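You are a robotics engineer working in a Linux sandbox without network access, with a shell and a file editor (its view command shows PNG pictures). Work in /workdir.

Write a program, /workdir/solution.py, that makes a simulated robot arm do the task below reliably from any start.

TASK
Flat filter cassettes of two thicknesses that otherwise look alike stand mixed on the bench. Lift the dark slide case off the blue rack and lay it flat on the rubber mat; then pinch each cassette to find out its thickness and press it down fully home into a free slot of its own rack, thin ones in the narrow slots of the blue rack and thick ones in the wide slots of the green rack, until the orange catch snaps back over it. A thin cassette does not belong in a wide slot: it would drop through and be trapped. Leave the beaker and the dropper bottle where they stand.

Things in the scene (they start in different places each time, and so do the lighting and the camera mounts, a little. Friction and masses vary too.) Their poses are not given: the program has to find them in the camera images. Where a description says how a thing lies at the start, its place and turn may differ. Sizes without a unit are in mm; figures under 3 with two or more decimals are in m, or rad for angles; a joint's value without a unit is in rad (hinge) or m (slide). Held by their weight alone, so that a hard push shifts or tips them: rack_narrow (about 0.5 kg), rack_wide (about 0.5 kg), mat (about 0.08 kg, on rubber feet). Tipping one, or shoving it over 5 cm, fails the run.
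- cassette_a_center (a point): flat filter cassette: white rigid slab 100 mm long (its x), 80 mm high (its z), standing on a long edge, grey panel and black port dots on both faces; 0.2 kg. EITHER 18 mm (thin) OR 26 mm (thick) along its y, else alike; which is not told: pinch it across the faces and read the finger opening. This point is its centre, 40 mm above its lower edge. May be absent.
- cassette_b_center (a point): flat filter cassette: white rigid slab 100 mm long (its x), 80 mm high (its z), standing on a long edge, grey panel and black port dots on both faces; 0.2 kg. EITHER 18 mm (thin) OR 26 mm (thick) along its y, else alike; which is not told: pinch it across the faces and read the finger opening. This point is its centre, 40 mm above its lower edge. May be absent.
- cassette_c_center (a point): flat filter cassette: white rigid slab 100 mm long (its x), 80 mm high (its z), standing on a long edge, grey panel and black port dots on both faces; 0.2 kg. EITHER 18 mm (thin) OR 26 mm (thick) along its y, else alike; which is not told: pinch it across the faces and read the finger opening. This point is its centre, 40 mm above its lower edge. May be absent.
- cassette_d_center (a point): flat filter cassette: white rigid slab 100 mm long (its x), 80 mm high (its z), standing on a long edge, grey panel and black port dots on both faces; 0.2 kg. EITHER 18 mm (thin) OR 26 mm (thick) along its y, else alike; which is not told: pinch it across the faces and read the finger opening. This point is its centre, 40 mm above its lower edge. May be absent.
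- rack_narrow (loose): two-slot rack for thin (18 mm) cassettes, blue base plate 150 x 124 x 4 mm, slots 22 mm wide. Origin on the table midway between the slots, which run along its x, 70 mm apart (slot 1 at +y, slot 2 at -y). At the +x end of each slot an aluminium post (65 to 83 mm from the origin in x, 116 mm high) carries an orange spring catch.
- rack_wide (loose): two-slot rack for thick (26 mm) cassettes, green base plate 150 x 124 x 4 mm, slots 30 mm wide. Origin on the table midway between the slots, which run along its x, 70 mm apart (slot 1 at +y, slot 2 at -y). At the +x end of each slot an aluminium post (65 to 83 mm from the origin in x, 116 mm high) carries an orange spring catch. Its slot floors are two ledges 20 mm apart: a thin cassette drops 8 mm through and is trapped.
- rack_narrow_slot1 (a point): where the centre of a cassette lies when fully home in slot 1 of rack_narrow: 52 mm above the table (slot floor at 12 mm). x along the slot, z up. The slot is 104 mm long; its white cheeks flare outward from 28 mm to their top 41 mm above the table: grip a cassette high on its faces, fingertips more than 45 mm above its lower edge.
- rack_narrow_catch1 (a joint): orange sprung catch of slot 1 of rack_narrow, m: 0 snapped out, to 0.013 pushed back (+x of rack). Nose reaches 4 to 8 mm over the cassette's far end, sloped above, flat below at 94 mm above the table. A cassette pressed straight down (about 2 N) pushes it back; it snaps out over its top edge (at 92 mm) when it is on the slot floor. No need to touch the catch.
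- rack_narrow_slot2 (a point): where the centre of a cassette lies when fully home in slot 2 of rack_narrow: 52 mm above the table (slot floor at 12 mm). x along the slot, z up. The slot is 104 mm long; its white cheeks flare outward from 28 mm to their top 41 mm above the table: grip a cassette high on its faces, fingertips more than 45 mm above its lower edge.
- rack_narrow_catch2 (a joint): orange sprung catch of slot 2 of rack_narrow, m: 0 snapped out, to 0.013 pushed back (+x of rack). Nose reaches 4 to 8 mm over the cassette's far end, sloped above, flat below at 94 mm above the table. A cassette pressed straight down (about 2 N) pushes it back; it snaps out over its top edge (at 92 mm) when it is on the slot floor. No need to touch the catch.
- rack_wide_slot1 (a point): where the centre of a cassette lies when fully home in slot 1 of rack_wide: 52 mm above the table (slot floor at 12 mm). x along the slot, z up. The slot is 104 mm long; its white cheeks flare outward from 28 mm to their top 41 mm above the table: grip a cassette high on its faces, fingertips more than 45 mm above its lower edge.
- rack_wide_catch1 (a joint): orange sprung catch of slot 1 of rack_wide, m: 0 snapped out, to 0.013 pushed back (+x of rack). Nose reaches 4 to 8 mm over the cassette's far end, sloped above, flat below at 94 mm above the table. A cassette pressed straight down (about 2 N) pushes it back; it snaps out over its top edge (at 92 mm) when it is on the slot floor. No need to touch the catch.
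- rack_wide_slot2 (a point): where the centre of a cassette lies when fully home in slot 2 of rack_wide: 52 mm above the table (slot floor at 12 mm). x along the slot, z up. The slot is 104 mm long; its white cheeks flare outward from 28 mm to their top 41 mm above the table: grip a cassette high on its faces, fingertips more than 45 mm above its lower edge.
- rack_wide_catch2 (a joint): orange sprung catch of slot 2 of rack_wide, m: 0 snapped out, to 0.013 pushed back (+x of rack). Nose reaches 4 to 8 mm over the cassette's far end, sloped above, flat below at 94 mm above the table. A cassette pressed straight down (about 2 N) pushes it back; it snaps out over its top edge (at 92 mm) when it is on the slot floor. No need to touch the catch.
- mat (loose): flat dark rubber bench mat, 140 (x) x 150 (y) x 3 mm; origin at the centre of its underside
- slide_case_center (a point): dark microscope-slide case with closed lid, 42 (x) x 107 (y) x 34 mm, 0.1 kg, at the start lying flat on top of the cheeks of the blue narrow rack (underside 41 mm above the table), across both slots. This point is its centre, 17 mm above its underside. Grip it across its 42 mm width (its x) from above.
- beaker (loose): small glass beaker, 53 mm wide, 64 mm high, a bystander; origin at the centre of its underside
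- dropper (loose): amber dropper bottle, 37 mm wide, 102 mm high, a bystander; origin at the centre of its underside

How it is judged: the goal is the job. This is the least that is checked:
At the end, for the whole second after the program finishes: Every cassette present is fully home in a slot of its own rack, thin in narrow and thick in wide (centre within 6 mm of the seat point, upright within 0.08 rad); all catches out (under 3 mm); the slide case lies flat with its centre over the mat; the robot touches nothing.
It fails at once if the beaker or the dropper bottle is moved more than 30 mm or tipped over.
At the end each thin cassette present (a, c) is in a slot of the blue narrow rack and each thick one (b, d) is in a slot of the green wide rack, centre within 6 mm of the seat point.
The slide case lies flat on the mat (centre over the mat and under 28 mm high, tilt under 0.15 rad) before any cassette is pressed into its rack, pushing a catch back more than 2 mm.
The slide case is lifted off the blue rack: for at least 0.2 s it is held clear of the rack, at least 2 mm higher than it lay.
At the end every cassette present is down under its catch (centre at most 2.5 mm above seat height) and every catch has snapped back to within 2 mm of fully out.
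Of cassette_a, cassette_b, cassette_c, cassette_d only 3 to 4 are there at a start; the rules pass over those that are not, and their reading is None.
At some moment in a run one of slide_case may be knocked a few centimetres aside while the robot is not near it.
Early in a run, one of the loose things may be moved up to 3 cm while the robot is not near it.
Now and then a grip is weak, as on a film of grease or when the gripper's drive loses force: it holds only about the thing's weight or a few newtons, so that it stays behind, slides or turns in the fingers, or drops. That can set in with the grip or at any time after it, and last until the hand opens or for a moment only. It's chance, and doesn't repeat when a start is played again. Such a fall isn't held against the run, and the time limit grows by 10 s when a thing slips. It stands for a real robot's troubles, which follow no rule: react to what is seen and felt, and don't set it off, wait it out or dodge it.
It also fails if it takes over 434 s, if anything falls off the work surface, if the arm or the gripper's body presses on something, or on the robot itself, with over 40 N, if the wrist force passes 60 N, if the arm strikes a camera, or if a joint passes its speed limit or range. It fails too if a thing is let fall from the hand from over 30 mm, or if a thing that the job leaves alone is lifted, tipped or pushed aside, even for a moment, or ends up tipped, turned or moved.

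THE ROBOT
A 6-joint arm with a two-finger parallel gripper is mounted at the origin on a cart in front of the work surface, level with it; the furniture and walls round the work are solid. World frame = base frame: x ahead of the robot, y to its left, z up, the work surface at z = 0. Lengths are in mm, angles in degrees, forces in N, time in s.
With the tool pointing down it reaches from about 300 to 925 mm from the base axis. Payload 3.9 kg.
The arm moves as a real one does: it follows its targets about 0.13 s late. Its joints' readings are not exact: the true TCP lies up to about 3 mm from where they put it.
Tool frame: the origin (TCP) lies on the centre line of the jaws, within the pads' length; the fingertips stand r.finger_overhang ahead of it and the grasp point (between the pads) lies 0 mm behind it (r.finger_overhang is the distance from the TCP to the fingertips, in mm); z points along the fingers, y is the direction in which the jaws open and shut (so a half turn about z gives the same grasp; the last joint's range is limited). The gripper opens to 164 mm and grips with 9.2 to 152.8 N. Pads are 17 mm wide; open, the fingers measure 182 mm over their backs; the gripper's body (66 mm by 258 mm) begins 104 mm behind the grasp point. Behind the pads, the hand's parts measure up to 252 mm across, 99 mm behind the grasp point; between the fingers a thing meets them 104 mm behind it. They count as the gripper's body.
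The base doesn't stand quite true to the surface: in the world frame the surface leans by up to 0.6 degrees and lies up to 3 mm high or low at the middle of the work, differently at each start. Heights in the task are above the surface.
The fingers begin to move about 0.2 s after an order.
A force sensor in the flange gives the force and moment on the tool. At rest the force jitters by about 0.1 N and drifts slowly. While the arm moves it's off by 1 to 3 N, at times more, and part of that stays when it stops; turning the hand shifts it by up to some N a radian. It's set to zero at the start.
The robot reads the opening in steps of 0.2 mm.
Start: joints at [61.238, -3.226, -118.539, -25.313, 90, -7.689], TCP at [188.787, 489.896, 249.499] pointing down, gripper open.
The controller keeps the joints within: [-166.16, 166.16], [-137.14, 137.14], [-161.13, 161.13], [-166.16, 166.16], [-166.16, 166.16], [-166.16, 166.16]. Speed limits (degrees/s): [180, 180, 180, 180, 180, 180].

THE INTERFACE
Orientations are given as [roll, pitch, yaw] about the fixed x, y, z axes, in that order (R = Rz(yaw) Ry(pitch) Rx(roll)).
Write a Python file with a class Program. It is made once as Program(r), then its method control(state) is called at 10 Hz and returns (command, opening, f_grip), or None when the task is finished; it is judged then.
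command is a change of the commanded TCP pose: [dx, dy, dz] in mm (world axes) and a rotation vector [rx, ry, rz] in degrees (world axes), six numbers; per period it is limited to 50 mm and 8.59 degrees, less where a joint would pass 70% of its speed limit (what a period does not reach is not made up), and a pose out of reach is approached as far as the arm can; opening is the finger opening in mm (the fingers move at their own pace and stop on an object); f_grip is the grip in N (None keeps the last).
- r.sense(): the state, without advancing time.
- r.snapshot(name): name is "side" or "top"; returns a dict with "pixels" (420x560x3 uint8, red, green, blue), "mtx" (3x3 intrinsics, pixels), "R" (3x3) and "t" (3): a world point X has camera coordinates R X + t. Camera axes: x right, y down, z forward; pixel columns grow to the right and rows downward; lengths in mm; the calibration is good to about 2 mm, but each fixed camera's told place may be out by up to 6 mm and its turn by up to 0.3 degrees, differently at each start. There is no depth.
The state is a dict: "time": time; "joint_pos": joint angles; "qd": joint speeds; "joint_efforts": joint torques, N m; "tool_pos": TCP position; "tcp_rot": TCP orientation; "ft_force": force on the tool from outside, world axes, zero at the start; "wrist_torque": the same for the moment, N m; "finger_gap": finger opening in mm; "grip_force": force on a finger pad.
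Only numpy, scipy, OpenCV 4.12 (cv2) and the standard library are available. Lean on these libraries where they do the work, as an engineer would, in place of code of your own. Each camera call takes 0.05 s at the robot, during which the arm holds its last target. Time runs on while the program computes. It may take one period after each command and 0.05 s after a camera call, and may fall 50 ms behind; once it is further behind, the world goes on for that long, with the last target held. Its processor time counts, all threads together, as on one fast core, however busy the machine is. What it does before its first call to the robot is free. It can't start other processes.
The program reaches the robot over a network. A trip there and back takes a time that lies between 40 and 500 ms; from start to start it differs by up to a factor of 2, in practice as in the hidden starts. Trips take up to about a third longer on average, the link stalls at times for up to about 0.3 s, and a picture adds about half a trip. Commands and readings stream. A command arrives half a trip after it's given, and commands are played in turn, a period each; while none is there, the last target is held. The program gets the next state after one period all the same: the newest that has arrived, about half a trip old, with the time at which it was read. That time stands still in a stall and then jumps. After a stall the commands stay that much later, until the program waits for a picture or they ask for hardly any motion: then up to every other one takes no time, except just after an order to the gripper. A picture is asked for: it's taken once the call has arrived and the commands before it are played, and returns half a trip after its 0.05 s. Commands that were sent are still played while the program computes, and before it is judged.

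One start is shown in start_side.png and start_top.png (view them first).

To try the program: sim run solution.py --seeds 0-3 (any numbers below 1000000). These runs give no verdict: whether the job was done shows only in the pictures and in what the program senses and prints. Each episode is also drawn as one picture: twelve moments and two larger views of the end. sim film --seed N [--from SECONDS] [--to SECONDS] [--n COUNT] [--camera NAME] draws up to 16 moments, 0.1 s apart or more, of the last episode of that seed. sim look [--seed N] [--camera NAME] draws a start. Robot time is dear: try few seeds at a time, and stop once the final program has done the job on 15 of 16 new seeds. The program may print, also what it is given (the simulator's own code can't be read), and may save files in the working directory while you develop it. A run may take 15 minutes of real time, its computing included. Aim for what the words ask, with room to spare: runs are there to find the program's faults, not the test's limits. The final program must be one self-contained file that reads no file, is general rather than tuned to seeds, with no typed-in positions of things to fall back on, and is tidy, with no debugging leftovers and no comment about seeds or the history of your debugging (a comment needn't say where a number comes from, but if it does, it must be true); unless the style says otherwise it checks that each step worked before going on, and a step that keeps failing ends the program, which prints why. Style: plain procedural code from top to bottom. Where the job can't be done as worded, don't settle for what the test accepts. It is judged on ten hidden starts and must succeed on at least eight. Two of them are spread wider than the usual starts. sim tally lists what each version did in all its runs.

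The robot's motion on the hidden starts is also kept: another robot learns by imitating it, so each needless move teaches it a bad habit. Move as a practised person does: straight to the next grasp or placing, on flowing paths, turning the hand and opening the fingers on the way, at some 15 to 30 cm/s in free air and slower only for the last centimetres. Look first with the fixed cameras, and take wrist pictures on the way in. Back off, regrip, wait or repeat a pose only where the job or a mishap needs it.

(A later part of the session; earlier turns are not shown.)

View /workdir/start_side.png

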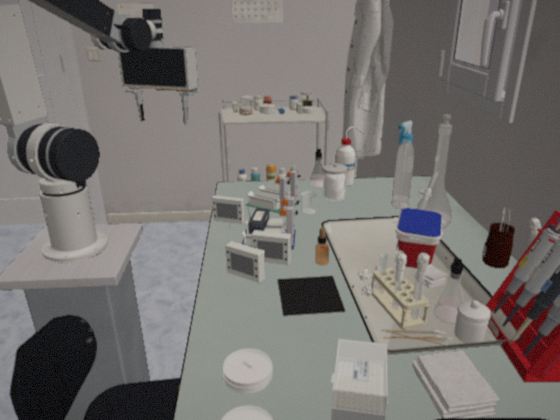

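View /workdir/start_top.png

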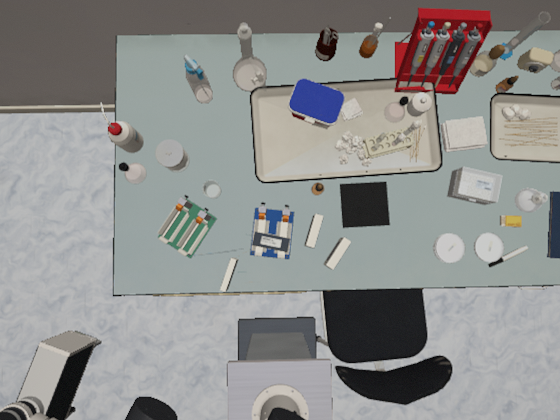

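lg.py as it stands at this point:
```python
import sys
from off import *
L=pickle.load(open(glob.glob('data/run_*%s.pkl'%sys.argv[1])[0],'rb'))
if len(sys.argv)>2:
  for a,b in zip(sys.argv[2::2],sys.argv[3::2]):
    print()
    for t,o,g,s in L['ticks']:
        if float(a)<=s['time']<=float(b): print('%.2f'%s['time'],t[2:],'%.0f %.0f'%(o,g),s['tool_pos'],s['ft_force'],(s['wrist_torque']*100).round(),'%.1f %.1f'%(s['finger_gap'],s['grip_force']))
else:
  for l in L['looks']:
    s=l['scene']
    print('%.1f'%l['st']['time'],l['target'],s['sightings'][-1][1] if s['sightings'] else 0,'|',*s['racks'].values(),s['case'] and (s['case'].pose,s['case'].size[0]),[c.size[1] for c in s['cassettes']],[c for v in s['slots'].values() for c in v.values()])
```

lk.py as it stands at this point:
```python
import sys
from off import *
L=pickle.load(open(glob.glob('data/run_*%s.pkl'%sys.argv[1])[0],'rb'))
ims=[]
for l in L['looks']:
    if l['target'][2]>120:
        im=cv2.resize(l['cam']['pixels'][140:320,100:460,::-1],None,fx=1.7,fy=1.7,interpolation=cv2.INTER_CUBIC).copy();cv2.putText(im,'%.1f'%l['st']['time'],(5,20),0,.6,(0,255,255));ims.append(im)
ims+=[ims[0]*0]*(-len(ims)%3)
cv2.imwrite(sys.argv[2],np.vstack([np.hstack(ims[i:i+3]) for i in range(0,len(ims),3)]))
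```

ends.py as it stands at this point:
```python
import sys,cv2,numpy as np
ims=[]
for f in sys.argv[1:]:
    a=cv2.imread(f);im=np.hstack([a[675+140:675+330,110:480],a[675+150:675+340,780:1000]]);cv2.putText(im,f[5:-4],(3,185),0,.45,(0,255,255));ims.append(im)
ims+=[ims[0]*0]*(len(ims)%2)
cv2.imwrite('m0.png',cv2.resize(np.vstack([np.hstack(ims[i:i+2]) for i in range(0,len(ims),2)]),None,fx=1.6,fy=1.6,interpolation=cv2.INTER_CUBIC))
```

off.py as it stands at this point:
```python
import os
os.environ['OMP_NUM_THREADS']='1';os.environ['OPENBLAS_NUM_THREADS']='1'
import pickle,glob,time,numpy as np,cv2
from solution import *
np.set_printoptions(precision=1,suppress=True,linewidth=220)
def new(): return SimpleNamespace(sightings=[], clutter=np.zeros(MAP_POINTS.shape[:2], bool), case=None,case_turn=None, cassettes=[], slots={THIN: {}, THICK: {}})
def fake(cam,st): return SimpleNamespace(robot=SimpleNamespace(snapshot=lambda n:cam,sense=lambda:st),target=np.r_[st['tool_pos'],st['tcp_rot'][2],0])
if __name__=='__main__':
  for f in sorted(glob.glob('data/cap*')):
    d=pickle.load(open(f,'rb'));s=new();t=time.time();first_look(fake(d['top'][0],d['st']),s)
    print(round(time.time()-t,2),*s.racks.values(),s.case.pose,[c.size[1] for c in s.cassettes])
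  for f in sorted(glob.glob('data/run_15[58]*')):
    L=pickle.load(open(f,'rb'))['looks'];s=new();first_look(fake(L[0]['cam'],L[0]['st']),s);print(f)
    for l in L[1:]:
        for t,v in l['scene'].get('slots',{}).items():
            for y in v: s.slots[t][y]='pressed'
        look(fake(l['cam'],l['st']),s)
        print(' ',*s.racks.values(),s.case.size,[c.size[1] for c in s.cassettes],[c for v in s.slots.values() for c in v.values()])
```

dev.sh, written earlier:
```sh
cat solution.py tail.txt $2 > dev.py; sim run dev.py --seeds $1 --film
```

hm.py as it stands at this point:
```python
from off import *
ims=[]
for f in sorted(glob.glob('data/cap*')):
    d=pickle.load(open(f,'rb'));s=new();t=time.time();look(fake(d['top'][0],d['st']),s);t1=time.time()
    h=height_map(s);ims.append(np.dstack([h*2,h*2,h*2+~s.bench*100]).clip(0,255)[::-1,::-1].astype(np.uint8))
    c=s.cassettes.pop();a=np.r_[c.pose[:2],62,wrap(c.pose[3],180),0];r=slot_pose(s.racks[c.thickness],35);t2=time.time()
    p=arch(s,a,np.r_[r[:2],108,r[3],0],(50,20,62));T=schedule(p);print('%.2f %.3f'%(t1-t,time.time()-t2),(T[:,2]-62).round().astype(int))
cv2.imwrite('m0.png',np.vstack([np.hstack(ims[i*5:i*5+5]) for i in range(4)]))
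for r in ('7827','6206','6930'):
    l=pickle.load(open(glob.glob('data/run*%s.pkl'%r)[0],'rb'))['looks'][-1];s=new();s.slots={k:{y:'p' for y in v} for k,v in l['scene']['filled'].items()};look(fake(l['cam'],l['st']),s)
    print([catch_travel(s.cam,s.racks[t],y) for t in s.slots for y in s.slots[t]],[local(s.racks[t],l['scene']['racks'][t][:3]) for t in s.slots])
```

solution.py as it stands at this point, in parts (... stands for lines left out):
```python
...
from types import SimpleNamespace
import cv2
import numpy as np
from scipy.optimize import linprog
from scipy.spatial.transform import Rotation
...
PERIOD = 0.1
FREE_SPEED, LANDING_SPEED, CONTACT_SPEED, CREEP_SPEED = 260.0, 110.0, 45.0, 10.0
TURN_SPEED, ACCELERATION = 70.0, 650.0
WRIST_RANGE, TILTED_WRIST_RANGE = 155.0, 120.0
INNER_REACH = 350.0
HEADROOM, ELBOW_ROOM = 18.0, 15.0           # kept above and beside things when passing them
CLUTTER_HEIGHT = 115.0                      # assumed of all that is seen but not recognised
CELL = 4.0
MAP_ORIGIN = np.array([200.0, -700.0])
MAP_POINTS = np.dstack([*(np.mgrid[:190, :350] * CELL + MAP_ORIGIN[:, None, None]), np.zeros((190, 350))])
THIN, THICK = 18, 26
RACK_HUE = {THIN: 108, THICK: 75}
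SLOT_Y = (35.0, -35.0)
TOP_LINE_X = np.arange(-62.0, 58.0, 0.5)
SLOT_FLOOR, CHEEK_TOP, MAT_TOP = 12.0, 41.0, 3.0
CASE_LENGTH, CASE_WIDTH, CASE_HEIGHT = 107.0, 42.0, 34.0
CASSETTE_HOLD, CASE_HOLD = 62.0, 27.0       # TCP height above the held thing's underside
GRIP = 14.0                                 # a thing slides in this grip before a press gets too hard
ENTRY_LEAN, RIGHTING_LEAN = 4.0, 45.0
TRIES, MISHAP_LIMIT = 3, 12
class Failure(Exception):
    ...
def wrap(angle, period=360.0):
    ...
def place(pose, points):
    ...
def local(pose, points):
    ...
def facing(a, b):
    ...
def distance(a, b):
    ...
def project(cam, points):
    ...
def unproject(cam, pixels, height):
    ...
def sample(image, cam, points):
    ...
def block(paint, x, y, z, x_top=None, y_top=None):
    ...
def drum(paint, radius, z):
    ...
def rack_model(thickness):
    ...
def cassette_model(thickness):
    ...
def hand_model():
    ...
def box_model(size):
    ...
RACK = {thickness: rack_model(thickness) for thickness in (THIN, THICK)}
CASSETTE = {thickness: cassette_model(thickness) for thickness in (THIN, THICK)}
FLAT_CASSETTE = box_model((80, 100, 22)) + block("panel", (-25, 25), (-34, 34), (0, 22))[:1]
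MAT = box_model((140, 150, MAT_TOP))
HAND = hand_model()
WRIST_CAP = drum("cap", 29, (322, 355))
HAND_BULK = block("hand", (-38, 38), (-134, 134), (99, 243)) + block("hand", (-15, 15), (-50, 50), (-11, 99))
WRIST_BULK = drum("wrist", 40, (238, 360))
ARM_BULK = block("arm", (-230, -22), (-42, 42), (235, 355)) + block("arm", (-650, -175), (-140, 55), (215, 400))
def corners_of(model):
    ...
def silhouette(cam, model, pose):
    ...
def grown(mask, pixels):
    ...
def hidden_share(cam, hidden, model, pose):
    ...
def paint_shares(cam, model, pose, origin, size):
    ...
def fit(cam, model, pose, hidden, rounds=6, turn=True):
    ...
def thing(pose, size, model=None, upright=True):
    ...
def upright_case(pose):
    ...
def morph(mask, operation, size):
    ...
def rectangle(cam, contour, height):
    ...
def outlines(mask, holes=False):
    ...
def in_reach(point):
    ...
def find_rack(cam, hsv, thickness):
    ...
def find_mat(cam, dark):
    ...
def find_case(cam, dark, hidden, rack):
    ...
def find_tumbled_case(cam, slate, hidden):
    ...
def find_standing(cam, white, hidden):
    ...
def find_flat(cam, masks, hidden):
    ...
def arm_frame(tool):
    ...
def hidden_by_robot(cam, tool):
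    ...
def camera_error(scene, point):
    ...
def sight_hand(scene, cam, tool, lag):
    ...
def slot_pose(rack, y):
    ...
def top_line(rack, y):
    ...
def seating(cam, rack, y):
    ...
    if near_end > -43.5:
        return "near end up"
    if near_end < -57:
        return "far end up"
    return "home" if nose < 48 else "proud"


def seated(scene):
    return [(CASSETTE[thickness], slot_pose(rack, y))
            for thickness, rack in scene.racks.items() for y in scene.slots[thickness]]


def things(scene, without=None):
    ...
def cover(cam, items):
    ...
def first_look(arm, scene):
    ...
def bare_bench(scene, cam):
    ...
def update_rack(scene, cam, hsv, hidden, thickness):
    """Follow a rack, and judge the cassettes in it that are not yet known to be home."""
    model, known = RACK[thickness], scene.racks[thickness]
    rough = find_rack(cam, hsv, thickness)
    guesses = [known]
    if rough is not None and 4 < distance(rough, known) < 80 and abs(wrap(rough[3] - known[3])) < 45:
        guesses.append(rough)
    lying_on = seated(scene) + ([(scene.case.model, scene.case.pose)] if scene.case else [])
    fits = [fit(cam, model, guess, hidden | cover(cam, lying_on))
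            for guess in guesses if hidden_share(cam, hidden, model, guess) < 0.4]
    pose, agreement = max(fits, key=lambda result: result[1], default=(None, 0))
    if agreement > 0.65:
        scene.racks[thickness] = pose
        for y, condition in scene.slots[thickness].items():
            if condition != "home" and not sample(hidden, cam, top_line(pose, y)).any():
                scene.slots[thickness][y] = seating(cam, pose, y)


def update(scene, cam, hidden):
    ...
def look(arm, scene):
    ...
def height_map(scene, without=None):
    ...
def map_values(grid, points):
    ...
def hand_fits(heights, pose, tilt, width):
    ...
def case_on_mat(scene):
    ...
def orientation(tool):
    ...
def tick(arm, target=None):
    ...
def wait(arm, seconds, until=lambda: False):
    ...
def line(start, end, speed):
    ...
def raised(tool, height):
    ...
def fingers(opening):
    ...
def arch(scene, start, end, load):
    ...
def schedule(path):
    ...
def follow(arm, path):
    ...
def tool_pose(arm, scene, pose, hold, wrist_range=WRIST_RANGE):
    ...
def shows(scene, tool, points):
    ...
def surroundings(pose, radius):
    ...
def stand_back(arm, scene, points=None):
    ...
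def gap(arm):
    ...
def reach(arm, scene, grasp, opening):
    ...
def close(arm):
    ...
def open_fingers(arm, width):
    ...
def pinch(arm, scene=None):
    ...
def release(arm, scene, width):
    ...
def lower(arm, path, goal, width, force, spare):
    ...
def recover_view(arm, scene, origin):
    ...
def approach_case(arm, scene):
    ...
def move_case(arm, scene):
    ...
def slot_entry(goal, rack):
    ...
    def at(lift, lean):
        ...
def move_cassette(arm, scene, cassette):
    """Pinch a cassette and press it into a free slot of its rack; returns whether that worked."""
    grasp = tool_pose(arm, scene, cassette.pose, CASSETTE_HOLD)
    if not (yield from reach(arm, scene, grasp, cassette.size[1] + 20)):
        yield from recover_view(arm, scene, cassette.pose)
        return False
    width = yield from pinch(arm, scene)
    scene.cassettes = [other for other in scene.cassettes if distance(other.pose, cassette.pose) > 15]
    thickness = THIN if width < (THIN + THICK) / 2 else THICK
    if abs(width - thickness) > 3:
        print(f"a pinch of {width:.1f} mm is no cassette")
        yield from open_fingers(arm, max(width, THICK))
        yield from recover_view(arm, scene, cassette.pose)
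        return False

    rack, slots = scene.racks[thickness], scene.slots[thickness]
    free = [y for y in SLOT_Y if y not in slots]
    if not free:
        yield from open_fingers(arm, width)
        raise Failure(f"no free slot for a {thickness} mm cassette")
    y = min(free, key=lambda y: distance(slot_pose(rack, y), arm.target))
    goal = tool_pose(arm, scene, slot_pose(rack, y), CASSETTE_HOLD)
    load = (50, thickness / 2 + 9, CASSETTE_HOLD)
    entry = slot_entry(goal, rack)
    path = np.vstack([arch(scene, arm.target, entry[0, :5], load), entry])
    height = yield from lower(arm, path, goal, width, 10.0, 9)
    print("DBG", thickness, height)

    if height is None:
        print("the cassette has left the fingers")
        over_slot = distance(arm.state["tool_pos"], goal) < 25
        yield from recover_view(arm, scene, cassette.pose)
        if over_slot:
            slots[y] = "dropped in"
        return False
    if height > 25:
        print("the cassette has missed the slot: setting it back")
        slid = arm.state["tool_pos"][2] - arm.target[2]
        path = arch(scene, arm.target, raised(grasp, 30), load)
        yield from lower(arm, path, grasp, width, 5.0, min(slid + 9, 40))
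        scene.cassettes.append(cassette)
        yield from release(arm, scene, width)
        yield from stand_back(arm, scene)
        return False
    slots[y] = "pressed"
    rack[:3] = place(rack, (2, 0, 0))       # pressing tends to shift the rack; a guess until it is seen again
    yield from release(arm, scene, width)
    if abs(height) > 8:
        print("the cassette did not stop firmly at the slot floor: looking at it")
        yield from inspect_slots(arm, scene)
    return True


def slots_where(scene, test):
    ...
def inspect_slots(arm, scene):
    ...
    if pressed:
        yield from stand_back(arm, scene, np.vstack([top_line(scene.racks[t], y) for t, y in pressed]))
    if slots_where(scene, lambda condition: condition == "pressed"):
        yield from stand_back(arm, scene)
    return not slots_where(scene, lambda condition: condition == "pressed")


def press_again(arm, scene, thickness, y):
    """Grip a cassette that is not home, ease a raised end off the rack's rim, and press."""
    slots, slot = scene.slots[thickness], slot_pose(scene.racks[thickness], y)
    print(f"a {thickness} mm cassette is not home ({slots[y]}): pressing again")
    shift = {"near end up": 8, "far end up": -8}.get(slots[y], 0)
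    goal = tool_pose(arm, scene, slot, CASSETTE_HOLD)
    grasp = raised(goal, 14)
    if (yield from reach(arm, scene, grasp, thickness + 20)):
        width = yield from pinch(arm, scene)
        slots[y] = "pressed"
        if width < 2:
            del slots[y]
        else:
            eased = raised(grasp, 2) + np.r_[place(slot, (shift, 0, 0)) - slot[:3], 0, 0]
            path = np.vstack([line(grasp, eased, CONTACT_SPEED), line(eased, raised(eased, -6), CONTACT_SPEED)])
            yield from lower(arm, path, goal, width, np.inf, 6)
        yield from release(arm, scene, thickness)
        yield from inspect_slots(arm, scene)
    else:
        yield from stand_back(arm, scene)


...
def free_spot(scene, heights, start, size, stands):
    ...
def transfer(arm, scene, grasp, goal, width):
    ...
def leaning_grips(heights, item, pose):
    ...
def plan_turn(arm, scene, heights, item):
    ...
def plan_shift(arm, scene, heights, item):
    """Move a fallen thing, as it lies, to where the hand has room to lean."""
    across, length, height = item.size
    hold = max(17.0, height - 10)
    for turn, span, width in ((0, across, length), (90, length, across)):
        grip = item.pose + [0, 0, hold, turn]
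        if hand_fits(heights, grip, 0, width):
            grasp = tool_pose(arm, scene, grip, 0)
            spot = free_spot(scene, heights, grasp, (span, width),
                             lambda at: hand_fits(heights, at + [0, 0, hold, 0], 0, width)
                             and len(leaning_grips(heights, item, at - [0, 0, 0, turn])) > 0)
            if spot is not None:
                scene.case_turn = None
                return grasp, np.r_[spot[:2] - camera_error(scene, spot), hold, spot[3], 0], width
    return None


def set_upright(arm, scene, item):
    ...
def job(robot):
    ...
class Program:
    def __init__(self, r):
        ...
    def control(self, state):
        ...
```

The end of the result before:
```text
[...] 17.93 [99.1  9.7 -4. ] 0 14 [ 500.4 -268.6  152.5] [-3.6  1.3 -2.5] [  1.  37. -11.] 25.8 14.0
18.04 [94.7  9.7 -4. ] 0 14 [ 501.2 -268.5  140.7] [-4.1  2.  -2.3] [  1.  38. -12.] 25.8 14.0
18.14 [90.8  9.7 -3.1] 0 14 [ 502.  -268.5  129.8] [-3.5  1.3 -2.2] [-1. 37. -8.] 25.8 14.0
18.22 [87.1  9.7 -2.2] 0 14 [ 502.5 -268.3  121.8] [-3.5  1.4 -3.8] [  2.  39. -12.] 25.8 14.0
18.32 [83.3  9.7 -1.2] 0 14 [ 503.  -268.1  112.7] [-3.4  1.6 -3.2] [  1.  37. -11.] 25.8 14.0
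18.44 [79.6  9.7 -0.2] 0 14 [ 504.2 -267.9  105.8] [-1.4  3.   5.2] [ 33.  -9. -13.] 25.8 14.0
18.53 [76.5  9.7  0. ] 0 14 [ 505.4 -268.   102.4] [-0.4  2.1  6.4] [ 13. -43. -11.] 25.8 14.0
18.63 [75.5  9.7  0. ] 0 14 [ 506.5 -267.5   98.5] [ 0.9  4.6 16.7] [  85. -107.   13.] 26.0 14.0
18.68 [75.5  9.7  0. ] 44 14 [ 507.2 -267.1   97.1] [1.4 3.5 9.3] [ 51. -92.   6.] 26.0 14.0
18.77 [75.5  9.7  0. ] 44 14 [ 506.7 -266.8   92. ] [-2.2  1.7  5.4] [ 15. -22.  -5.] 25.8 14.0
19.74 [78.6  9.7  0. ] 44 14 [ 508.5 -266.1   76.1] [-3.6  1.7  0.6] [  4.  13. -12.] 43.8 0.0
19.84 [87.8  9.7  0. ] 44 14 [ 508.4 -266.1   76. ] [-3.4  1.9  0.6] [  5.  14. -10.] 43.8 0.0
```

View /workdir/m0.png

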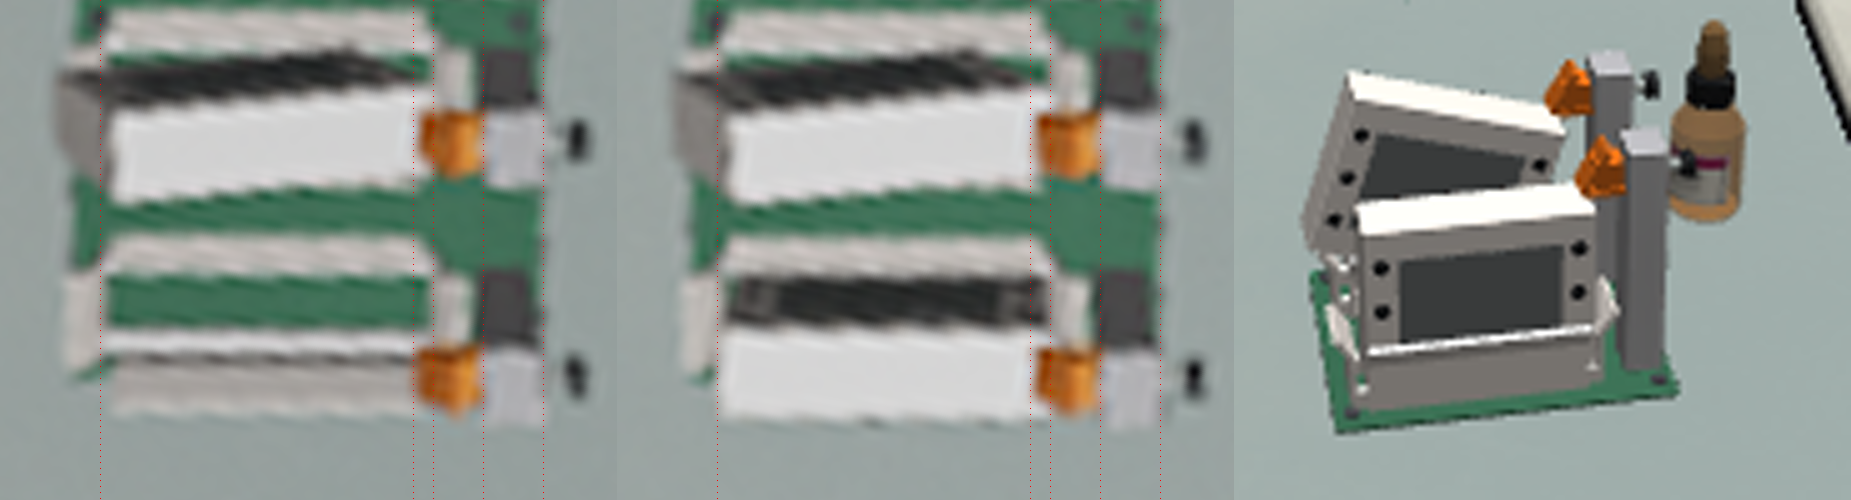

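```bash
cd /workdir; python3 - <<'E'
s=open('solution.py').read()
def sub(a,b):
    global s
    assert s.count(a)==1,a
    s=s.replace(a,b)
def between(a,b,new):
    global s
    i=s.index(a);j=s.index(b,i);s=s[:i]+new+s[j:]
sub('def seated(scene):','''def level_from_side(cam, rack, y):
    """Whether a cassette's white top is where it should be at the near end too, going by the catches."""
    image = cam["pixels"].astype(np.float32)
    orange = cv2.GaussianBlur(image[..., 0] - image[..., 2], (0, 0), 1.5)

    def values(picture, points, shifts):
        pixels = np.float32(project(cam, place(rack, points)) + shifts[:, None])
        return cv2.remap(picture, pixels, None, cv2.INTER_LINEAR)

    shifts = np.mgrid[-8:8.1:0.5, -8:8.1:0.5].reshape(2, -1).T
    shift = shifts[values(orange, [(55, slot, 103) for slot in SLOT_Y], shifts).sum(1).argmax()]
    shifts = shift + np.mgrid[0:1, -1.5:1.6:0.5].reshape(2, -1).T
    near, far = (values(image[..., 0], [(x + step, y, 92) for step in range(0, 16, 3)], shifts).mean(1).max()
                 for x in (-42, 20))
    print("DBG level", near / far)
    return near > 0.88 * far


def seated(scene):''')
sub('''        yield from inspect_slots(arm, scene)
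    return True
''','''        yield from inspect_doubtful(arm, scene, thickness, y)
    return True
''')
sub('''        yield from release(arm, scene, thickness)
        yield from inspect_slots(arm, scene)
''','''        yield from release(arm, scene, thickness)
        yield from inspect_doubtful(arm, scene, thickness, y)
''')
sub('def press_again(','''def inspect_doubtful(arm, scene, thickness, y):
    """Judge a cassette from the side too: one with an end on the rack's rim can look home from above."""
    yield from inspect_slots(arm, scene)
    rack, slots = scene.racks[thickness], scene.slots[thickness]
    rack = rack - np.r_[camera_error(scene, rack), 0, 0]
    if slots.get(y) == "home" and not level_from_side(arm.robot.snapshot("side"), rack, y):
        slots[y] = "near end up"


def press_again(''')
sub('''if condition != "home" and not''','''if condition == "pressed" and not''')
sub('judge the cassettes in it that are not yet known to be home','judge the cassettes pressed into it since it was last seen')
sub('"near end up": 8, "far end up": -8','"near end up": 11, "far end up": -8')
between('        over_slot = distance(','    if height > 25','''        if distance(arm.state["tool_pos"], goal) < 25:
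            slots[y] = "dropped in"
        yield from recover_view(arm, scene, cassette.pose)
        return False
''')
open('solution.py','w').write(s)
E
cat >> tail.txt <<'E'
_job=job
def job(robot):
    yield from _job(robot)
    s=SimpleNamespace(**_LOG['looks'][-1]['scene']);c=robot.snapshot('side');_LOG['side']=c
    _print('final level',[level_from_side(c,s.racks[t]-np.r_[camera_error(s,s.racks[t]),0,0],y) for t in s.slots for y in s.slots[t]])
E
sed -i 's/{1:(-12,0,0),2:(0,17,0),4:(11,0,0)}/{1:(-12,0,0),3:(-10.5,0,0)}/; s/and arm.opening==0/and arm.opening==0/' x4.txt
cat > x5.txt <<'E'
_mc=move_case; _N=[0]
def move_case(arm,scene):
    ok=yield from _mc(arm,scene)
    if ok and not _N[0]:
        _N[0]=1
        yield from follow(arm,line(arm.target,raised(arm.target,100),200))
        for i in range(3):
            if not scene.case.upright: break
            scene.case=thing(scene.case.pose+[0,0,0,90],(42.,107.,34.),upright=False)
            yield from set_upright(arm,scene,scene.case); scene.case_turn=None
        print('tumbled',scene.case.size)
        return False
    if ok: raise Failure('test over')
    return ok
E
sh dev.sh 16 x4.txt; sh dev.sh 17-18 x5.txt
```

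```text
seed 16: ran (64.1 s, 0.78 s of it while the program computed)
  peaks (forces smoothed over 0.04 s; joint_speed as a share of its limit): {'wrist_N': 35.48, 'joint_speed': 0.28}
  printed:
    [13.8] inject (-12, 0, 0)
    [18.5] DBG 26 24.49064314502725
    [18.6] the cassette did not stop firmly at the slot floor: looking at it
    [21.0] DBG level 0.60380036
    [21.0] a 26 mm cassette is not home (near end up): pressing again
    [30.2] DBG level 1.002254
    [34.4] the grip is weak: gripping again
    [36.4] inject (0, 0, 0)
    [40.7] DBG 26 1.5775529986728003
    [46.0] inject (-10.5, 0, 0)
    [49.3] DBG 18 10.779707900708416
    [49.5] the cassette did not stop firmly at the slot floor: looking at it
    [52.0] a 18 mm cassette is not home (near end up): pressing again
    [60.3] DBG level 0.99250674
    [60.3] done: the slide case is on the mat and 3 cassettes are home
    [60.3] DBG level 0.9905437
    [60.3] DBG level 1.000595
    [60.3] DBG level 0.9997161
    final level [np.True_, np.True_, np.True_]
    [60.3] data/run_17241722980.pkl
seed 16 drawn, picture: /workdir/pics/film_47_16.png
1 run
seed 17: ran (85.45 s, 1.46 s of it while the program computed)
  peaks (forces smoothed over 0.04 s; joint_speed as a share of its limit): {'wrist_N': 33.98, 'joint_speed': 0.51}
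  printed:
    [13.0] righting the slide case
    [17.6] the grip is weak: gripping again
    [28.0] righting the slide case
    [39.4] righting the slide case
    [56.7] tumbled (34.0, 107.0, 42.0)
    [56.7] righting the slide case
    [63.1] the grip is weak: gripping again
    [83.1] stopped: test over
    [83.1] data/run_17347098152.pkl
seed 18: ran (192.42 s, 2.52 s of it while the program computed)
  peaks (forces smoothed over 0.04 s; joint_speed as a share of its limit): {'wrist_N': 24.95, 'joint_speed': 0.52}
  printed:
    [13.3] righting the slide case
    [26.3] righting the slide case
    [43.3] tumbled (42.0, 107.0, 34.0)
    [43.3] righting the slide case
    [56.9] righting the slide case
    [70.2] righting the slide case
    [83.5] righting the slide case
    [96.6] righting the slide case
    [109.9] righting the slide case
    [123.3] righting the slide case
    [136.2] righting the slide case
    [149.5] righting the slide case
    [163.4] righting the slide case
    [176.6] righting the slide case
    [189.9] stopped: too many steps went wrong
    [189.9] data/run_17486369108.pkl
seed 17 drawn, picture: /workdir/pics/film_49_17.png
seed 18 drawn, picture: /workdir/pics/film_49_18.png
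2 run
```

```bash
cd /workdir; python3 lg.py 8152| cut -c1-200; python3 lg.py 9108| cut -c1-200; python3 lk.py 8152 m1.png; python3 lk.py 9108 m2.png; python3 ends.py pics/film_47_16.png; python3 -c "
import cv2,numpy as np
e=cv2.imread('m0.png')[:,:1836]
cv2.imwrite('m0.png',np.vstack([e,cv2.imread('m1.png'),cv2.imread('m2.png')[:918]]))"; python3 - <<'E'
from off import *
L=pickle.load(open(glob.glob('data/run*9108.pkl')[0],'rb'));p=None
for t,o,g,s in L['ticks']:
    if o!=p and s['time']<100: print('%.1f'%s['time'],t,o,s['tool_pos'],s['tcp_rot'],s['finger_gap'],s['joint_pos']);p=o
E
```

View /workdir/m0.png

```text
2.3 [279.9 458.6 209.   79.3   0. ] [-6.1  2.6] | [438.4 425.1   0.   10.4] [611.8  64.2   0.  -14.5] (array([419. , 411.6,  41. ,  95.2]), 107.0) [26, 26, 18] []
4.6 [424.8 409.1  68.   95.2   0. ] [-5.3  2.4] | [438.4 425.1   0.   10.4] [611.8  64.2   0.  -14.5] (array([419. , 411.6,  41. ,  95.2]), 107.0) [26, 26, 18] []
12.0 [ 531.8 -386.3   24.    90.3    0. ] [-5.6  4.4] | [438.4 425.5   0.   10.2] [611.8  64.2   0.  -14.5] (array([ 526.9, -384.2,    3. ,   90.3]), 107.0) [26, 26, 18] []
28.8 [352.7  40.9 190.    0.    0. ] [-4.2  3.1] | [438.4 425.5   0.   10.2] [611.8  64.2   0.  -14.5] (array([403.7,  19.4,   3. , 102.9]), 107.0) [26, 26, 18] []
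40.2 [351.5  43.3 190.    0.    0. ] [-4.   2.9] | [438.3 425.5   0.   10.2] [611.8  64.2   0.  -14.5] (array([421.7,  60.2,   3. , 105.9]), 107.0) [26, 26, 18] []
57.6 [349.7  54.2 190.    0.    0. ] [-3.6  3.4] | [438.3 425.5   0.   10.2] [611.8  64.2   0.  -14.5] (array([459.2,  73.8,   0. , 257. ]), 34.0) [26, 26, 18] []
76.0 [343.6  82.5 190.    0.    0. ] [-3.9  3. ] | [438.3 425.5   0.   10.2] [611.8  64.2   0.  -14.5] (array([458.1, 119.5,   3. ,   6.2]), 107.0) [26, 26, 18] []
78.4 [462.3 116.5  30.    6.2   0. ] [-5.6  2.8] | [438.3 425.5   0.   10.2] [611.8  64.2   0.  -14.5] (array([458.1, 119.5,   3. ,   6.2]), 107.0) [26, 26, 18] []
83.8 [ 532.2 -388.2   24.    90.1    0. ] [-5.5  3.4] | [438.3 425.5   0.   10.2] [611.8  64.2   0.  -14.5] (array([ 527. , -384.1,    3. ,   90.1]), 107.0) [26, 26, 18] []
2.7 [311.5 460.9 209.   72.7   0. ] [1.2 2.7] | [510.8 404.8   0.  -15.6] [621.5  -9.4   0.    1.7] (array([498.7, 417.1,  41. ,  78.4]), 107.0) [26, 18, 18, 26] []
5.7 [497.6 414.5  68.   78.4   0. ] [1.3 3.2] | [510.8 404.8   0.  -15.6] [621.5  -9.4   0.    1.7] (array([498.7, 417.1,  41. ,  78.4]), 107.0) [26, 18, 18, 26] []
12.3 [ 540.1 -359.8   24.    92.7    0. ] [2.2 7. ] | [510.9 404.9   0.  -15.6] [621.5  -9.4   0.    1.7] (array([ 541.1, -357.2,    3. ,   92.7]), 107.0) [18, 18, 26, 26] []
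27.2 [ 267.7 -229.   190.     0.     0. ] [3.7 4.3] | [510.9 404.9   0.  -15.6] [621.5  -9.4   0.    1.7] (array([ 458.3, -334.7,    3. ,   89.6]), 107.0) [26, 18, 18, 26] []
44.1 [ 317.8 -144.6  190.     0.     0. ] [3.6 5.8] | [510.9 405.    0.  -15.6] [621.5  -9.4   0.    1.7] (array([ 519.9, -211.2,    0. ,  255.7]), 42.0) [26, 18, 18, 26] []
57.9 [ 317.5 -145.2  190.     0.     0. ] [3.7 5.6] | [510.9 405.    0.  -15.6] [621.5  -9.4   0.    1.7] (array([ 516.4, -220.3,    0. ,  254.8]), 34.0) [26, 18, 18, 26] []
71.1 [ 317.3 -145.5  190.     0.     0. ] [3.6 5.7] | [510.9 405.    0.  -15.6] [621.5  -9.4   0.    1.7] (array([ 516.8, -219.4,    0. ,  255.3]), 34.0) [26, 18, 18, 26] []
84.4 [ 317.2 -145.6  190.     0.     0. ] [3.8 5.8] | [510.9 405.    0.  -15.6] [621.5  -9.4   0.    1.7] (array([ 516.6, -219.7,    0. ,  255.4]), 34.0) [26, 18, 18, 26] []
97.5 [ 317.1 -145.7  190.     0.     0. ] [4.7 5.5] | [510.9 405.    0.  -15.6] [621.5  -9.4   0.    1.7] (array([ 516.6, -219.9,    0. ,  255.5]), 34.0) [26, 18, 18, 26] []
110.7 [ 316.9 -145.8  190.     0.     0. ] [4.8 5.5] | [510.9 405.    0.  -15.6] [621.5  -9.4   0.    1.7] (array([ 516.5, -219.7,    0. ,  255.4]), 34.0) [26, 18, 18, 26] []
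124.1 [ 316.8 -145.8  190.     0.     0. ] [3.7 5.7] | [510.9 405.    0.  -15.6] [621.5  -9.4   0.    1.7] (array([ 516.4, -219.8,    0. ,  255.5]), 34.0) [26, 18, 18, 26] []
137.1 [ 316.8 -145.8  190.     0.     0. ] [3.7 5.8] | [510.9 405.    0.  -15.6] [621.5  -9.4   0.    1.7] (array([ 518.1, -221.1,    0. ,  255.5]), 34.0) [26, 18, 18, 26] []
150.4 [ 316.8 -145.9  190.     0.     0. ] [3.6 5.8] | [510.9 405.    0.  -15.6] [621.5  -9.4   0.    1.7] (array([ 516.7, -219.5,    0. ,  256.3]), 42.0) [26, 18, 18, 26] []
164.3 [ 316.8 -145.9  190.     0.     0. ] [3.8 5.8] | [510.9 405.    0.  -15.6] [621.5  -9.4   0.    1.7] (array([ 516.4, -219.8,    0. ,  254.6]), 34.0) [26, 18, 18, 26] []
177.4 [ 316.8 -146.   190.     0.     0. ] [3.7 5.8] | [510.9 405.    0.  -15.6] [621.5  -9.4   0.    1.7] (array([ 516.5, -219.7,    0. ,  255.4]), 34.0) [26, 18, 18, 26] []
190.7 [ 316.8 -146.   190.     0.     0. ] [4.7 5.5] | [510.9 405.    0.  -15.6] [621.5  -9.4   0.    1.7] (array([ 516.6, -216.9,    0. ,  255.3]), 34.0) [26, 18, 18, 26] []
0.8 [191.1 489.  248.2  69.    0. ] 70.0 [188.6 489.5 249. ] [-180.     0.1   68.9] 164.052 [  61.2   -3.2 -118.6  -25.3   90.    -7.7]
4.6 [497.6 414.5  68.   78.4   0. ] 0.0 [492.8 416.2 151.9] [180.   -0.   78.2] 70.091 [  33.9   19.8 -109.5  -39.3   90.   -44.2]
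11.2 [ 540.1 -359.8   24.    92.7    0. ] 59.88099999999999 [ 541.  -360.    30.2] [179.9   0.1  92.7] 41.88099999999999 [ -39.8   33.7 -114.4  -58.2   90.  -132.5]
15.1 [ 539.1 -363.7  156.6    2.7    0. ] 131.0 [ 539.9 -361.1  157.1] [-179.9    0.    27.9] 59.891999999999996 [ -40.    19.9 -108.3  -38.1   90.   -67.9]
16.8 [ 539.1 -363.7   27.     2.7    0. ] 0.0 [ 539.2 -363.2   55.1] [-180.     0.     2.7] 131.06799999999998 [ -40.2   30.6 -113.5  -54.1   90.   -42.8]
23.1 [ 418.  -346.3   23.5   -1.4    0. ] 125.0 [ 418.2 -346.    24. ] [180.   -0.   -1.4] 106.764 [ -47.    26.8 -132.6  -69.4   90.   -45.6]
29.6 [ 456.6 -340.6  156.6   -0.4   45. ] 131.0 [ 456.4 -341.   166.7] [-179.9   11.1   -0.6] 124.99199999999999 [ -40.2   13.1 -110.4  -24.8   83.   -39.1]
31.4 [ 456.6 -340.6   21.5   -0.4   45. ] 0.0 [ 456.6 -340.1   47.9] [-180.    45.    -0.4] 131.06799999999998 [-32.6  40.8 -82.3   7.2  67.9 -24. ]
39.0 [ 517.4 -225.7   21.5   74.9  -45. ] 125.0 [ 518.5 -225.6   24.2] [179.8 -45.1  75. ] 106.54699999999998 [ -49.    32.4 -112.4  -25.6  126.  -133.6]
46.0 [ 517.2 -217.2  156.7   75.7    0. ] 131.0 [ 464.1 -198.   175.4] [-179.9    0.    55.7] 124.99199999999999 [ -31.1    0.5 -129.1  -39.5   90.   -86.8]
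47.9 [ 517.2 -217.2   24.    75.7    0. ] 0.0 [ 517.3 -216.9   48.6] [-180.     0.    75.7] 131.06799999999998 [ -29.9   24.1 -128.9  -62.9   90.  -105.6]
53.4 [ 517.3 -226.    23.5   74.9    0. ] 125.0 [ 517.9 -225.9   24.5] [179.9   0.   74.9] 105.02799999999999 [ -30.7   28.2 -129.   -67.3   90.  -105.7]
59.7 [ 513.6 -226.4  156.7   74.8    0. ] 131.0 [ 464.1 -206.1  175.1] [-179.9    0.    56.2] 124.99199999999999 [ -31.9    0.9 -128.7  -39.5   90.   -88.1]
61.4 [ 513.6 -226.4   32.    74.8    0. ] 0.0 [ 513.6 -226.    59.4] [-179.9   -0.    74.8] 131.06799999999998 [ -30.9   22.4 -128.5  -60.8   90.  -105.8]
66.7 [ 517.2 -226.1   31.5   74.9    0. ] 125.0 [ 517.9 -226.    32.6] [179.9   0.   74.9] 105.02799999999999 [ -30.7   26.9 -128.8  -65.8   90.  -105.7]
73.0 [ 513.9 -225.6  156.7   75.3    0. ] 131.0 [ 459.7 -203.5  175.9] [-179.9    0.    54.7] 124.99199999999999 [ -31.9    0.1 -129.3  -39.4   90.   -86.6]
74.7 [ 513.9 -225.6   32.    75.3    0. ] 0.0 [ 514.1 -225.2   62. ] [-180.    -0.    75.3] 131.06799999999998 [ -30.8   22.  -128.4  -60.4   90.  -106.2]
80.2 [ 517.2 -226.2   31.5   74.9    0. ] 125.0 [ 517.8 -226.2   32.6] [179.9   0.   74.9] 105.02799999999999 [ -30.7   26.9 -128.8  -65.8   90.  -105.7]
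86.2 [ 513.7 -226.   156.7   75.4    0. ] 131.0 [ 458.  -203.2  176. ] [-179.9   -0.    54.1] 124.99199999999999 [ -32.    -0.1 -129.6  -39.4   90.   -86.1]
87.9 [ 513.7 -226.    32.    75.4    0. ] 0.0 [ 513.9 -225.6   60.7] [-180.    -0.    75.4] 131.06799999999998 [ -30.9   22.2 -128.4  -60.6   90.  -106.3]
93.2 [ 517.1 -226.3   31.5   74.9    0. ] 125.0 [ 517.7 -226.2   32.6] [179.9   0.   74.9] 105.02799999999999 [ -30.7   26.9 -128.8  -65.8   90.  -105.7]
99.5 [ 513.6 -226.2  156.7   75.5    0. ] 131.0 [ 466.1 -206.6  175. ] [-179.9   -0.    57.3] 124.99199999999999 [ -31.8    1.2 -128.4  -39.6   90.   -89.1]
```

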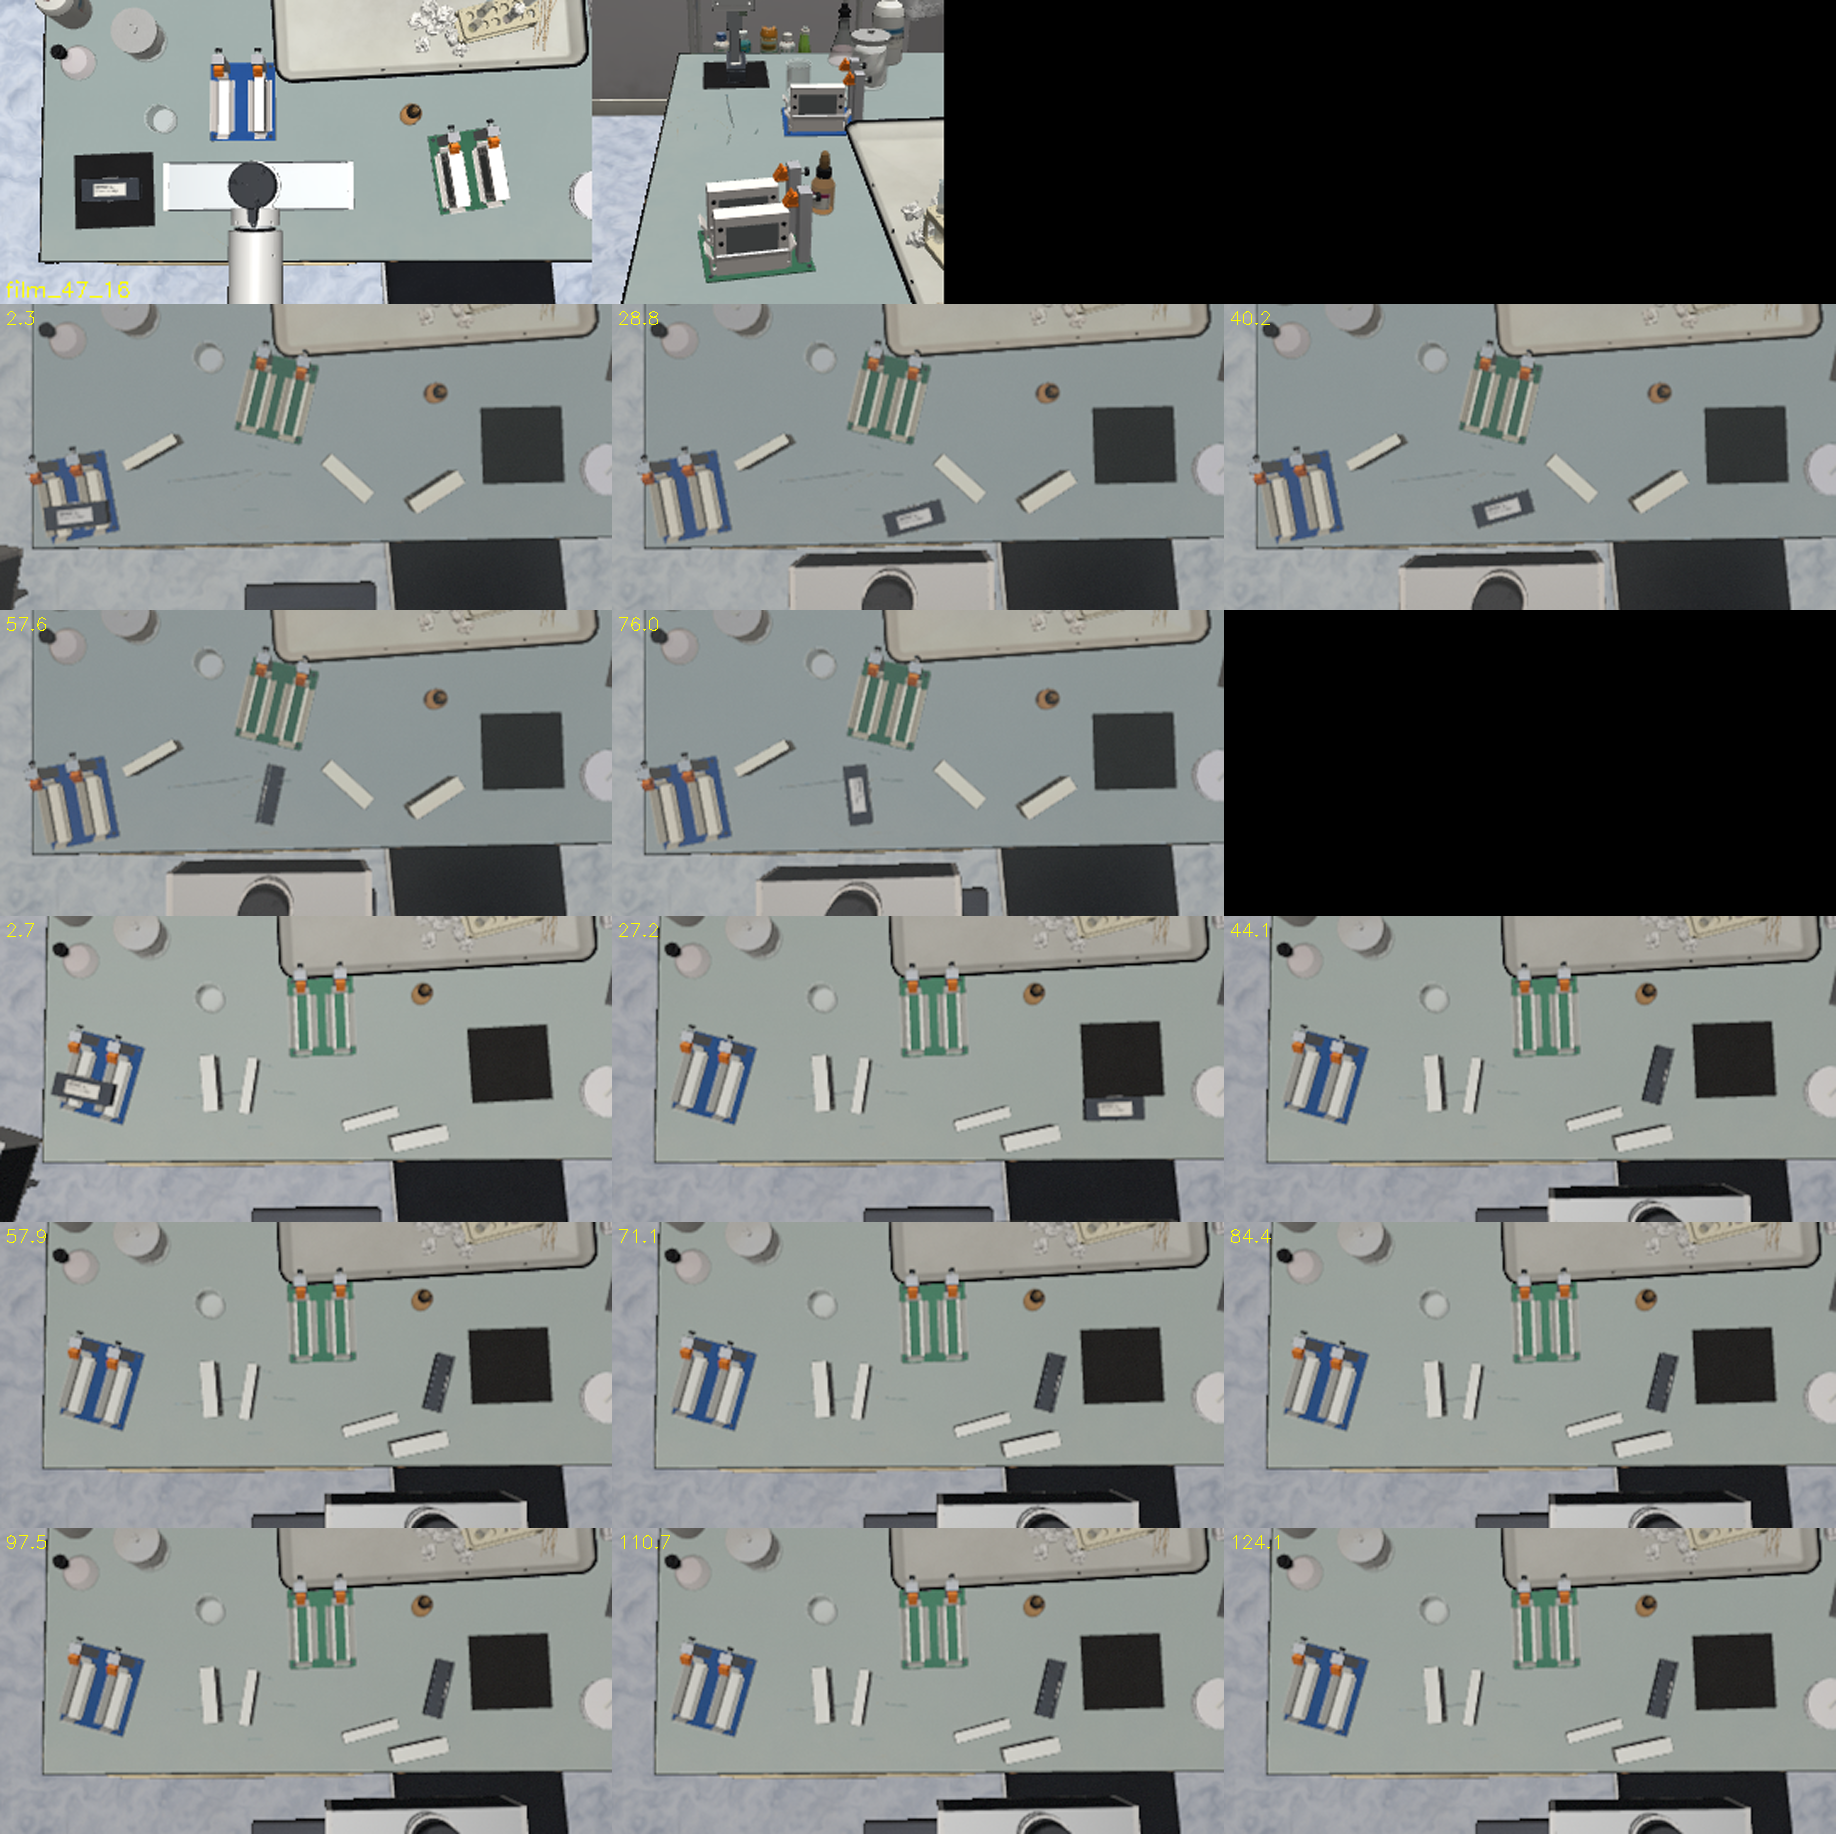

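```bash
cd /workdir; python3 - <<'E'
s=open('solution.py').read()
def sub(a,b):
    global s
    assert s.count(a)==1,a
    s=s.replace(a,b)
sub('''    hold = max(17.0, height - 10)
''','''    hold = max(17.0, height - 10)
    roomy = cv2.dilate(heights, np.ones((5, 5)))
''')
sub('len(leaning_grips(heights, item, at - [0, 0, 0, turn])) > 0','len(leaning_grips(roomy, item, at - [0, 0, 0, turn])) > 0')
open('solution.py','w').write(s)
E
cat > pl.py <<'E'
from off import *
import copy
for r,idx in (('9108',(3,4,5,6)),('8152',(3,4,5)),('7450',None),('9443',None)):
  L=pickle.load(open(glob.glob('data/run*%s.pkl'%r)[0],'rb'))['looks']
  for i,l in enumerate(L):
    s=SimpleNamespace(**l['scene']);arm=SimpleNamespace(target=l['target'])
    items=[c for c in s.cassettes+[s.case] if c and not c.upright]
    if not items or l['target'][2]<150 or i>12: continue
    it=items[0];s.case_turn=None;h=height_map(s,without=it);t=time.time()
    g=leaning_grips(h,it,it.pose);p=plan_turn(arm,s,h,it);q=plan_shift(arm,s,h,it)
    print(r,i,it.pose,len(g),'turn',p and p[1],'shift',q and q[1],'%.2f'%(time.time()-t))
    if r=='9108' and i==5: cv2.imwrite('m0.png',cv2.resize((h*2).astype(np.uint8)[::-1,::-1],None,fx=3,fy=3))
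E
python3 pl.py
```

```text
9108 4 [ 519.9 -211.2    0.   255.7] 0 turn None shift [ 537.4 -226.1   24.    75.9    0. ] 0.11
9108 5 [ 516.4 -220.3    0.   254.8] 0 turn None shift [ 537.3 -226.2   32.    75.9    0. ] 0.10
9108 6 [ 516.8 -219.4    0.   255.3] 0 turn None shift [ 537.2 -226.2   32.    75.9    0. ] 0.10
9108 7 [ 516.6 -219.7    0.   255.4] 0 turn None shift [ 537.2 -226.3   32.    75.9    0. ] 0.10
9108 8 [ 516.6 -219.9    0.   255.5] 0 turn None shift [ 537.1 -226.3   32.    75.9    0. ] 0.10
9108 9 [ 516.5 -219.7    0.   255.4] 0 turn None shift [ 537.  -226.3   32.    75.9    0. ] 0.10
9108 10 [ 516.4 -219.8    0.   255.5] 0 turn None shift [ 537.  -226.3   32.    75.9    0. ] 0.10
9108 11 [ 518.1 -221.1    0.   255.5] 0 turn None shift [ 537.  -226.3   32.    75.9    0. ] 0.10
9108 12 [ 516.7 -219.5    0.   256.3] 0 turn None shift [ 537.  -226.4   24.    75.9    0. ] 0.11
8152 5 [459.2  73.8   0.  257. ] 1 turn [464.3 117.   20.   96.2 -45. ] shift [444.2  56.9  32.   88.7   0. ] 0.51
7450 4 [467.4 -23.9   0.  127.7] 0 turn None shift [461.1 -44.5  17.  -73.7   0. ] 0.12
7450 6 [467.3 -24.3   0.  127.2] 0 turn None shift [460.9 -44.4  17.  -73.7   0. ] 0.11
7450 9 [461.7 -40.    0.  106.3] 1 turn [461.  -64.5  60.  -91.1 -45. ] shift [461.  -44.5  17.  -73.7   0. ] 0.23
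7450 10 [466.8  75.8   0.  102.1] 1 turn [460.9  95.6  60.  -71.3  45. ] shift [460.9  75.6  17.  -88.8   0. ] 0.24
9443 4 [ 510.4 -220.8    0.   207.5] 0 turn None shift [454.1  16.2  17.  -96.3   0. ] 0.18
9443 6 [ 510.4 -220.9    0.   207.5] 0 turn None shift [ 453.9  -23.5   17.  -101.2    0. ] 0.17
9443 9 [463.1 -20.6   0.  169.2] 1 turn [453.8  -3.4  60.  -83.8 -45. ] shift [453.8 -23.5  17.  -11.2   0. ] 0.24
```

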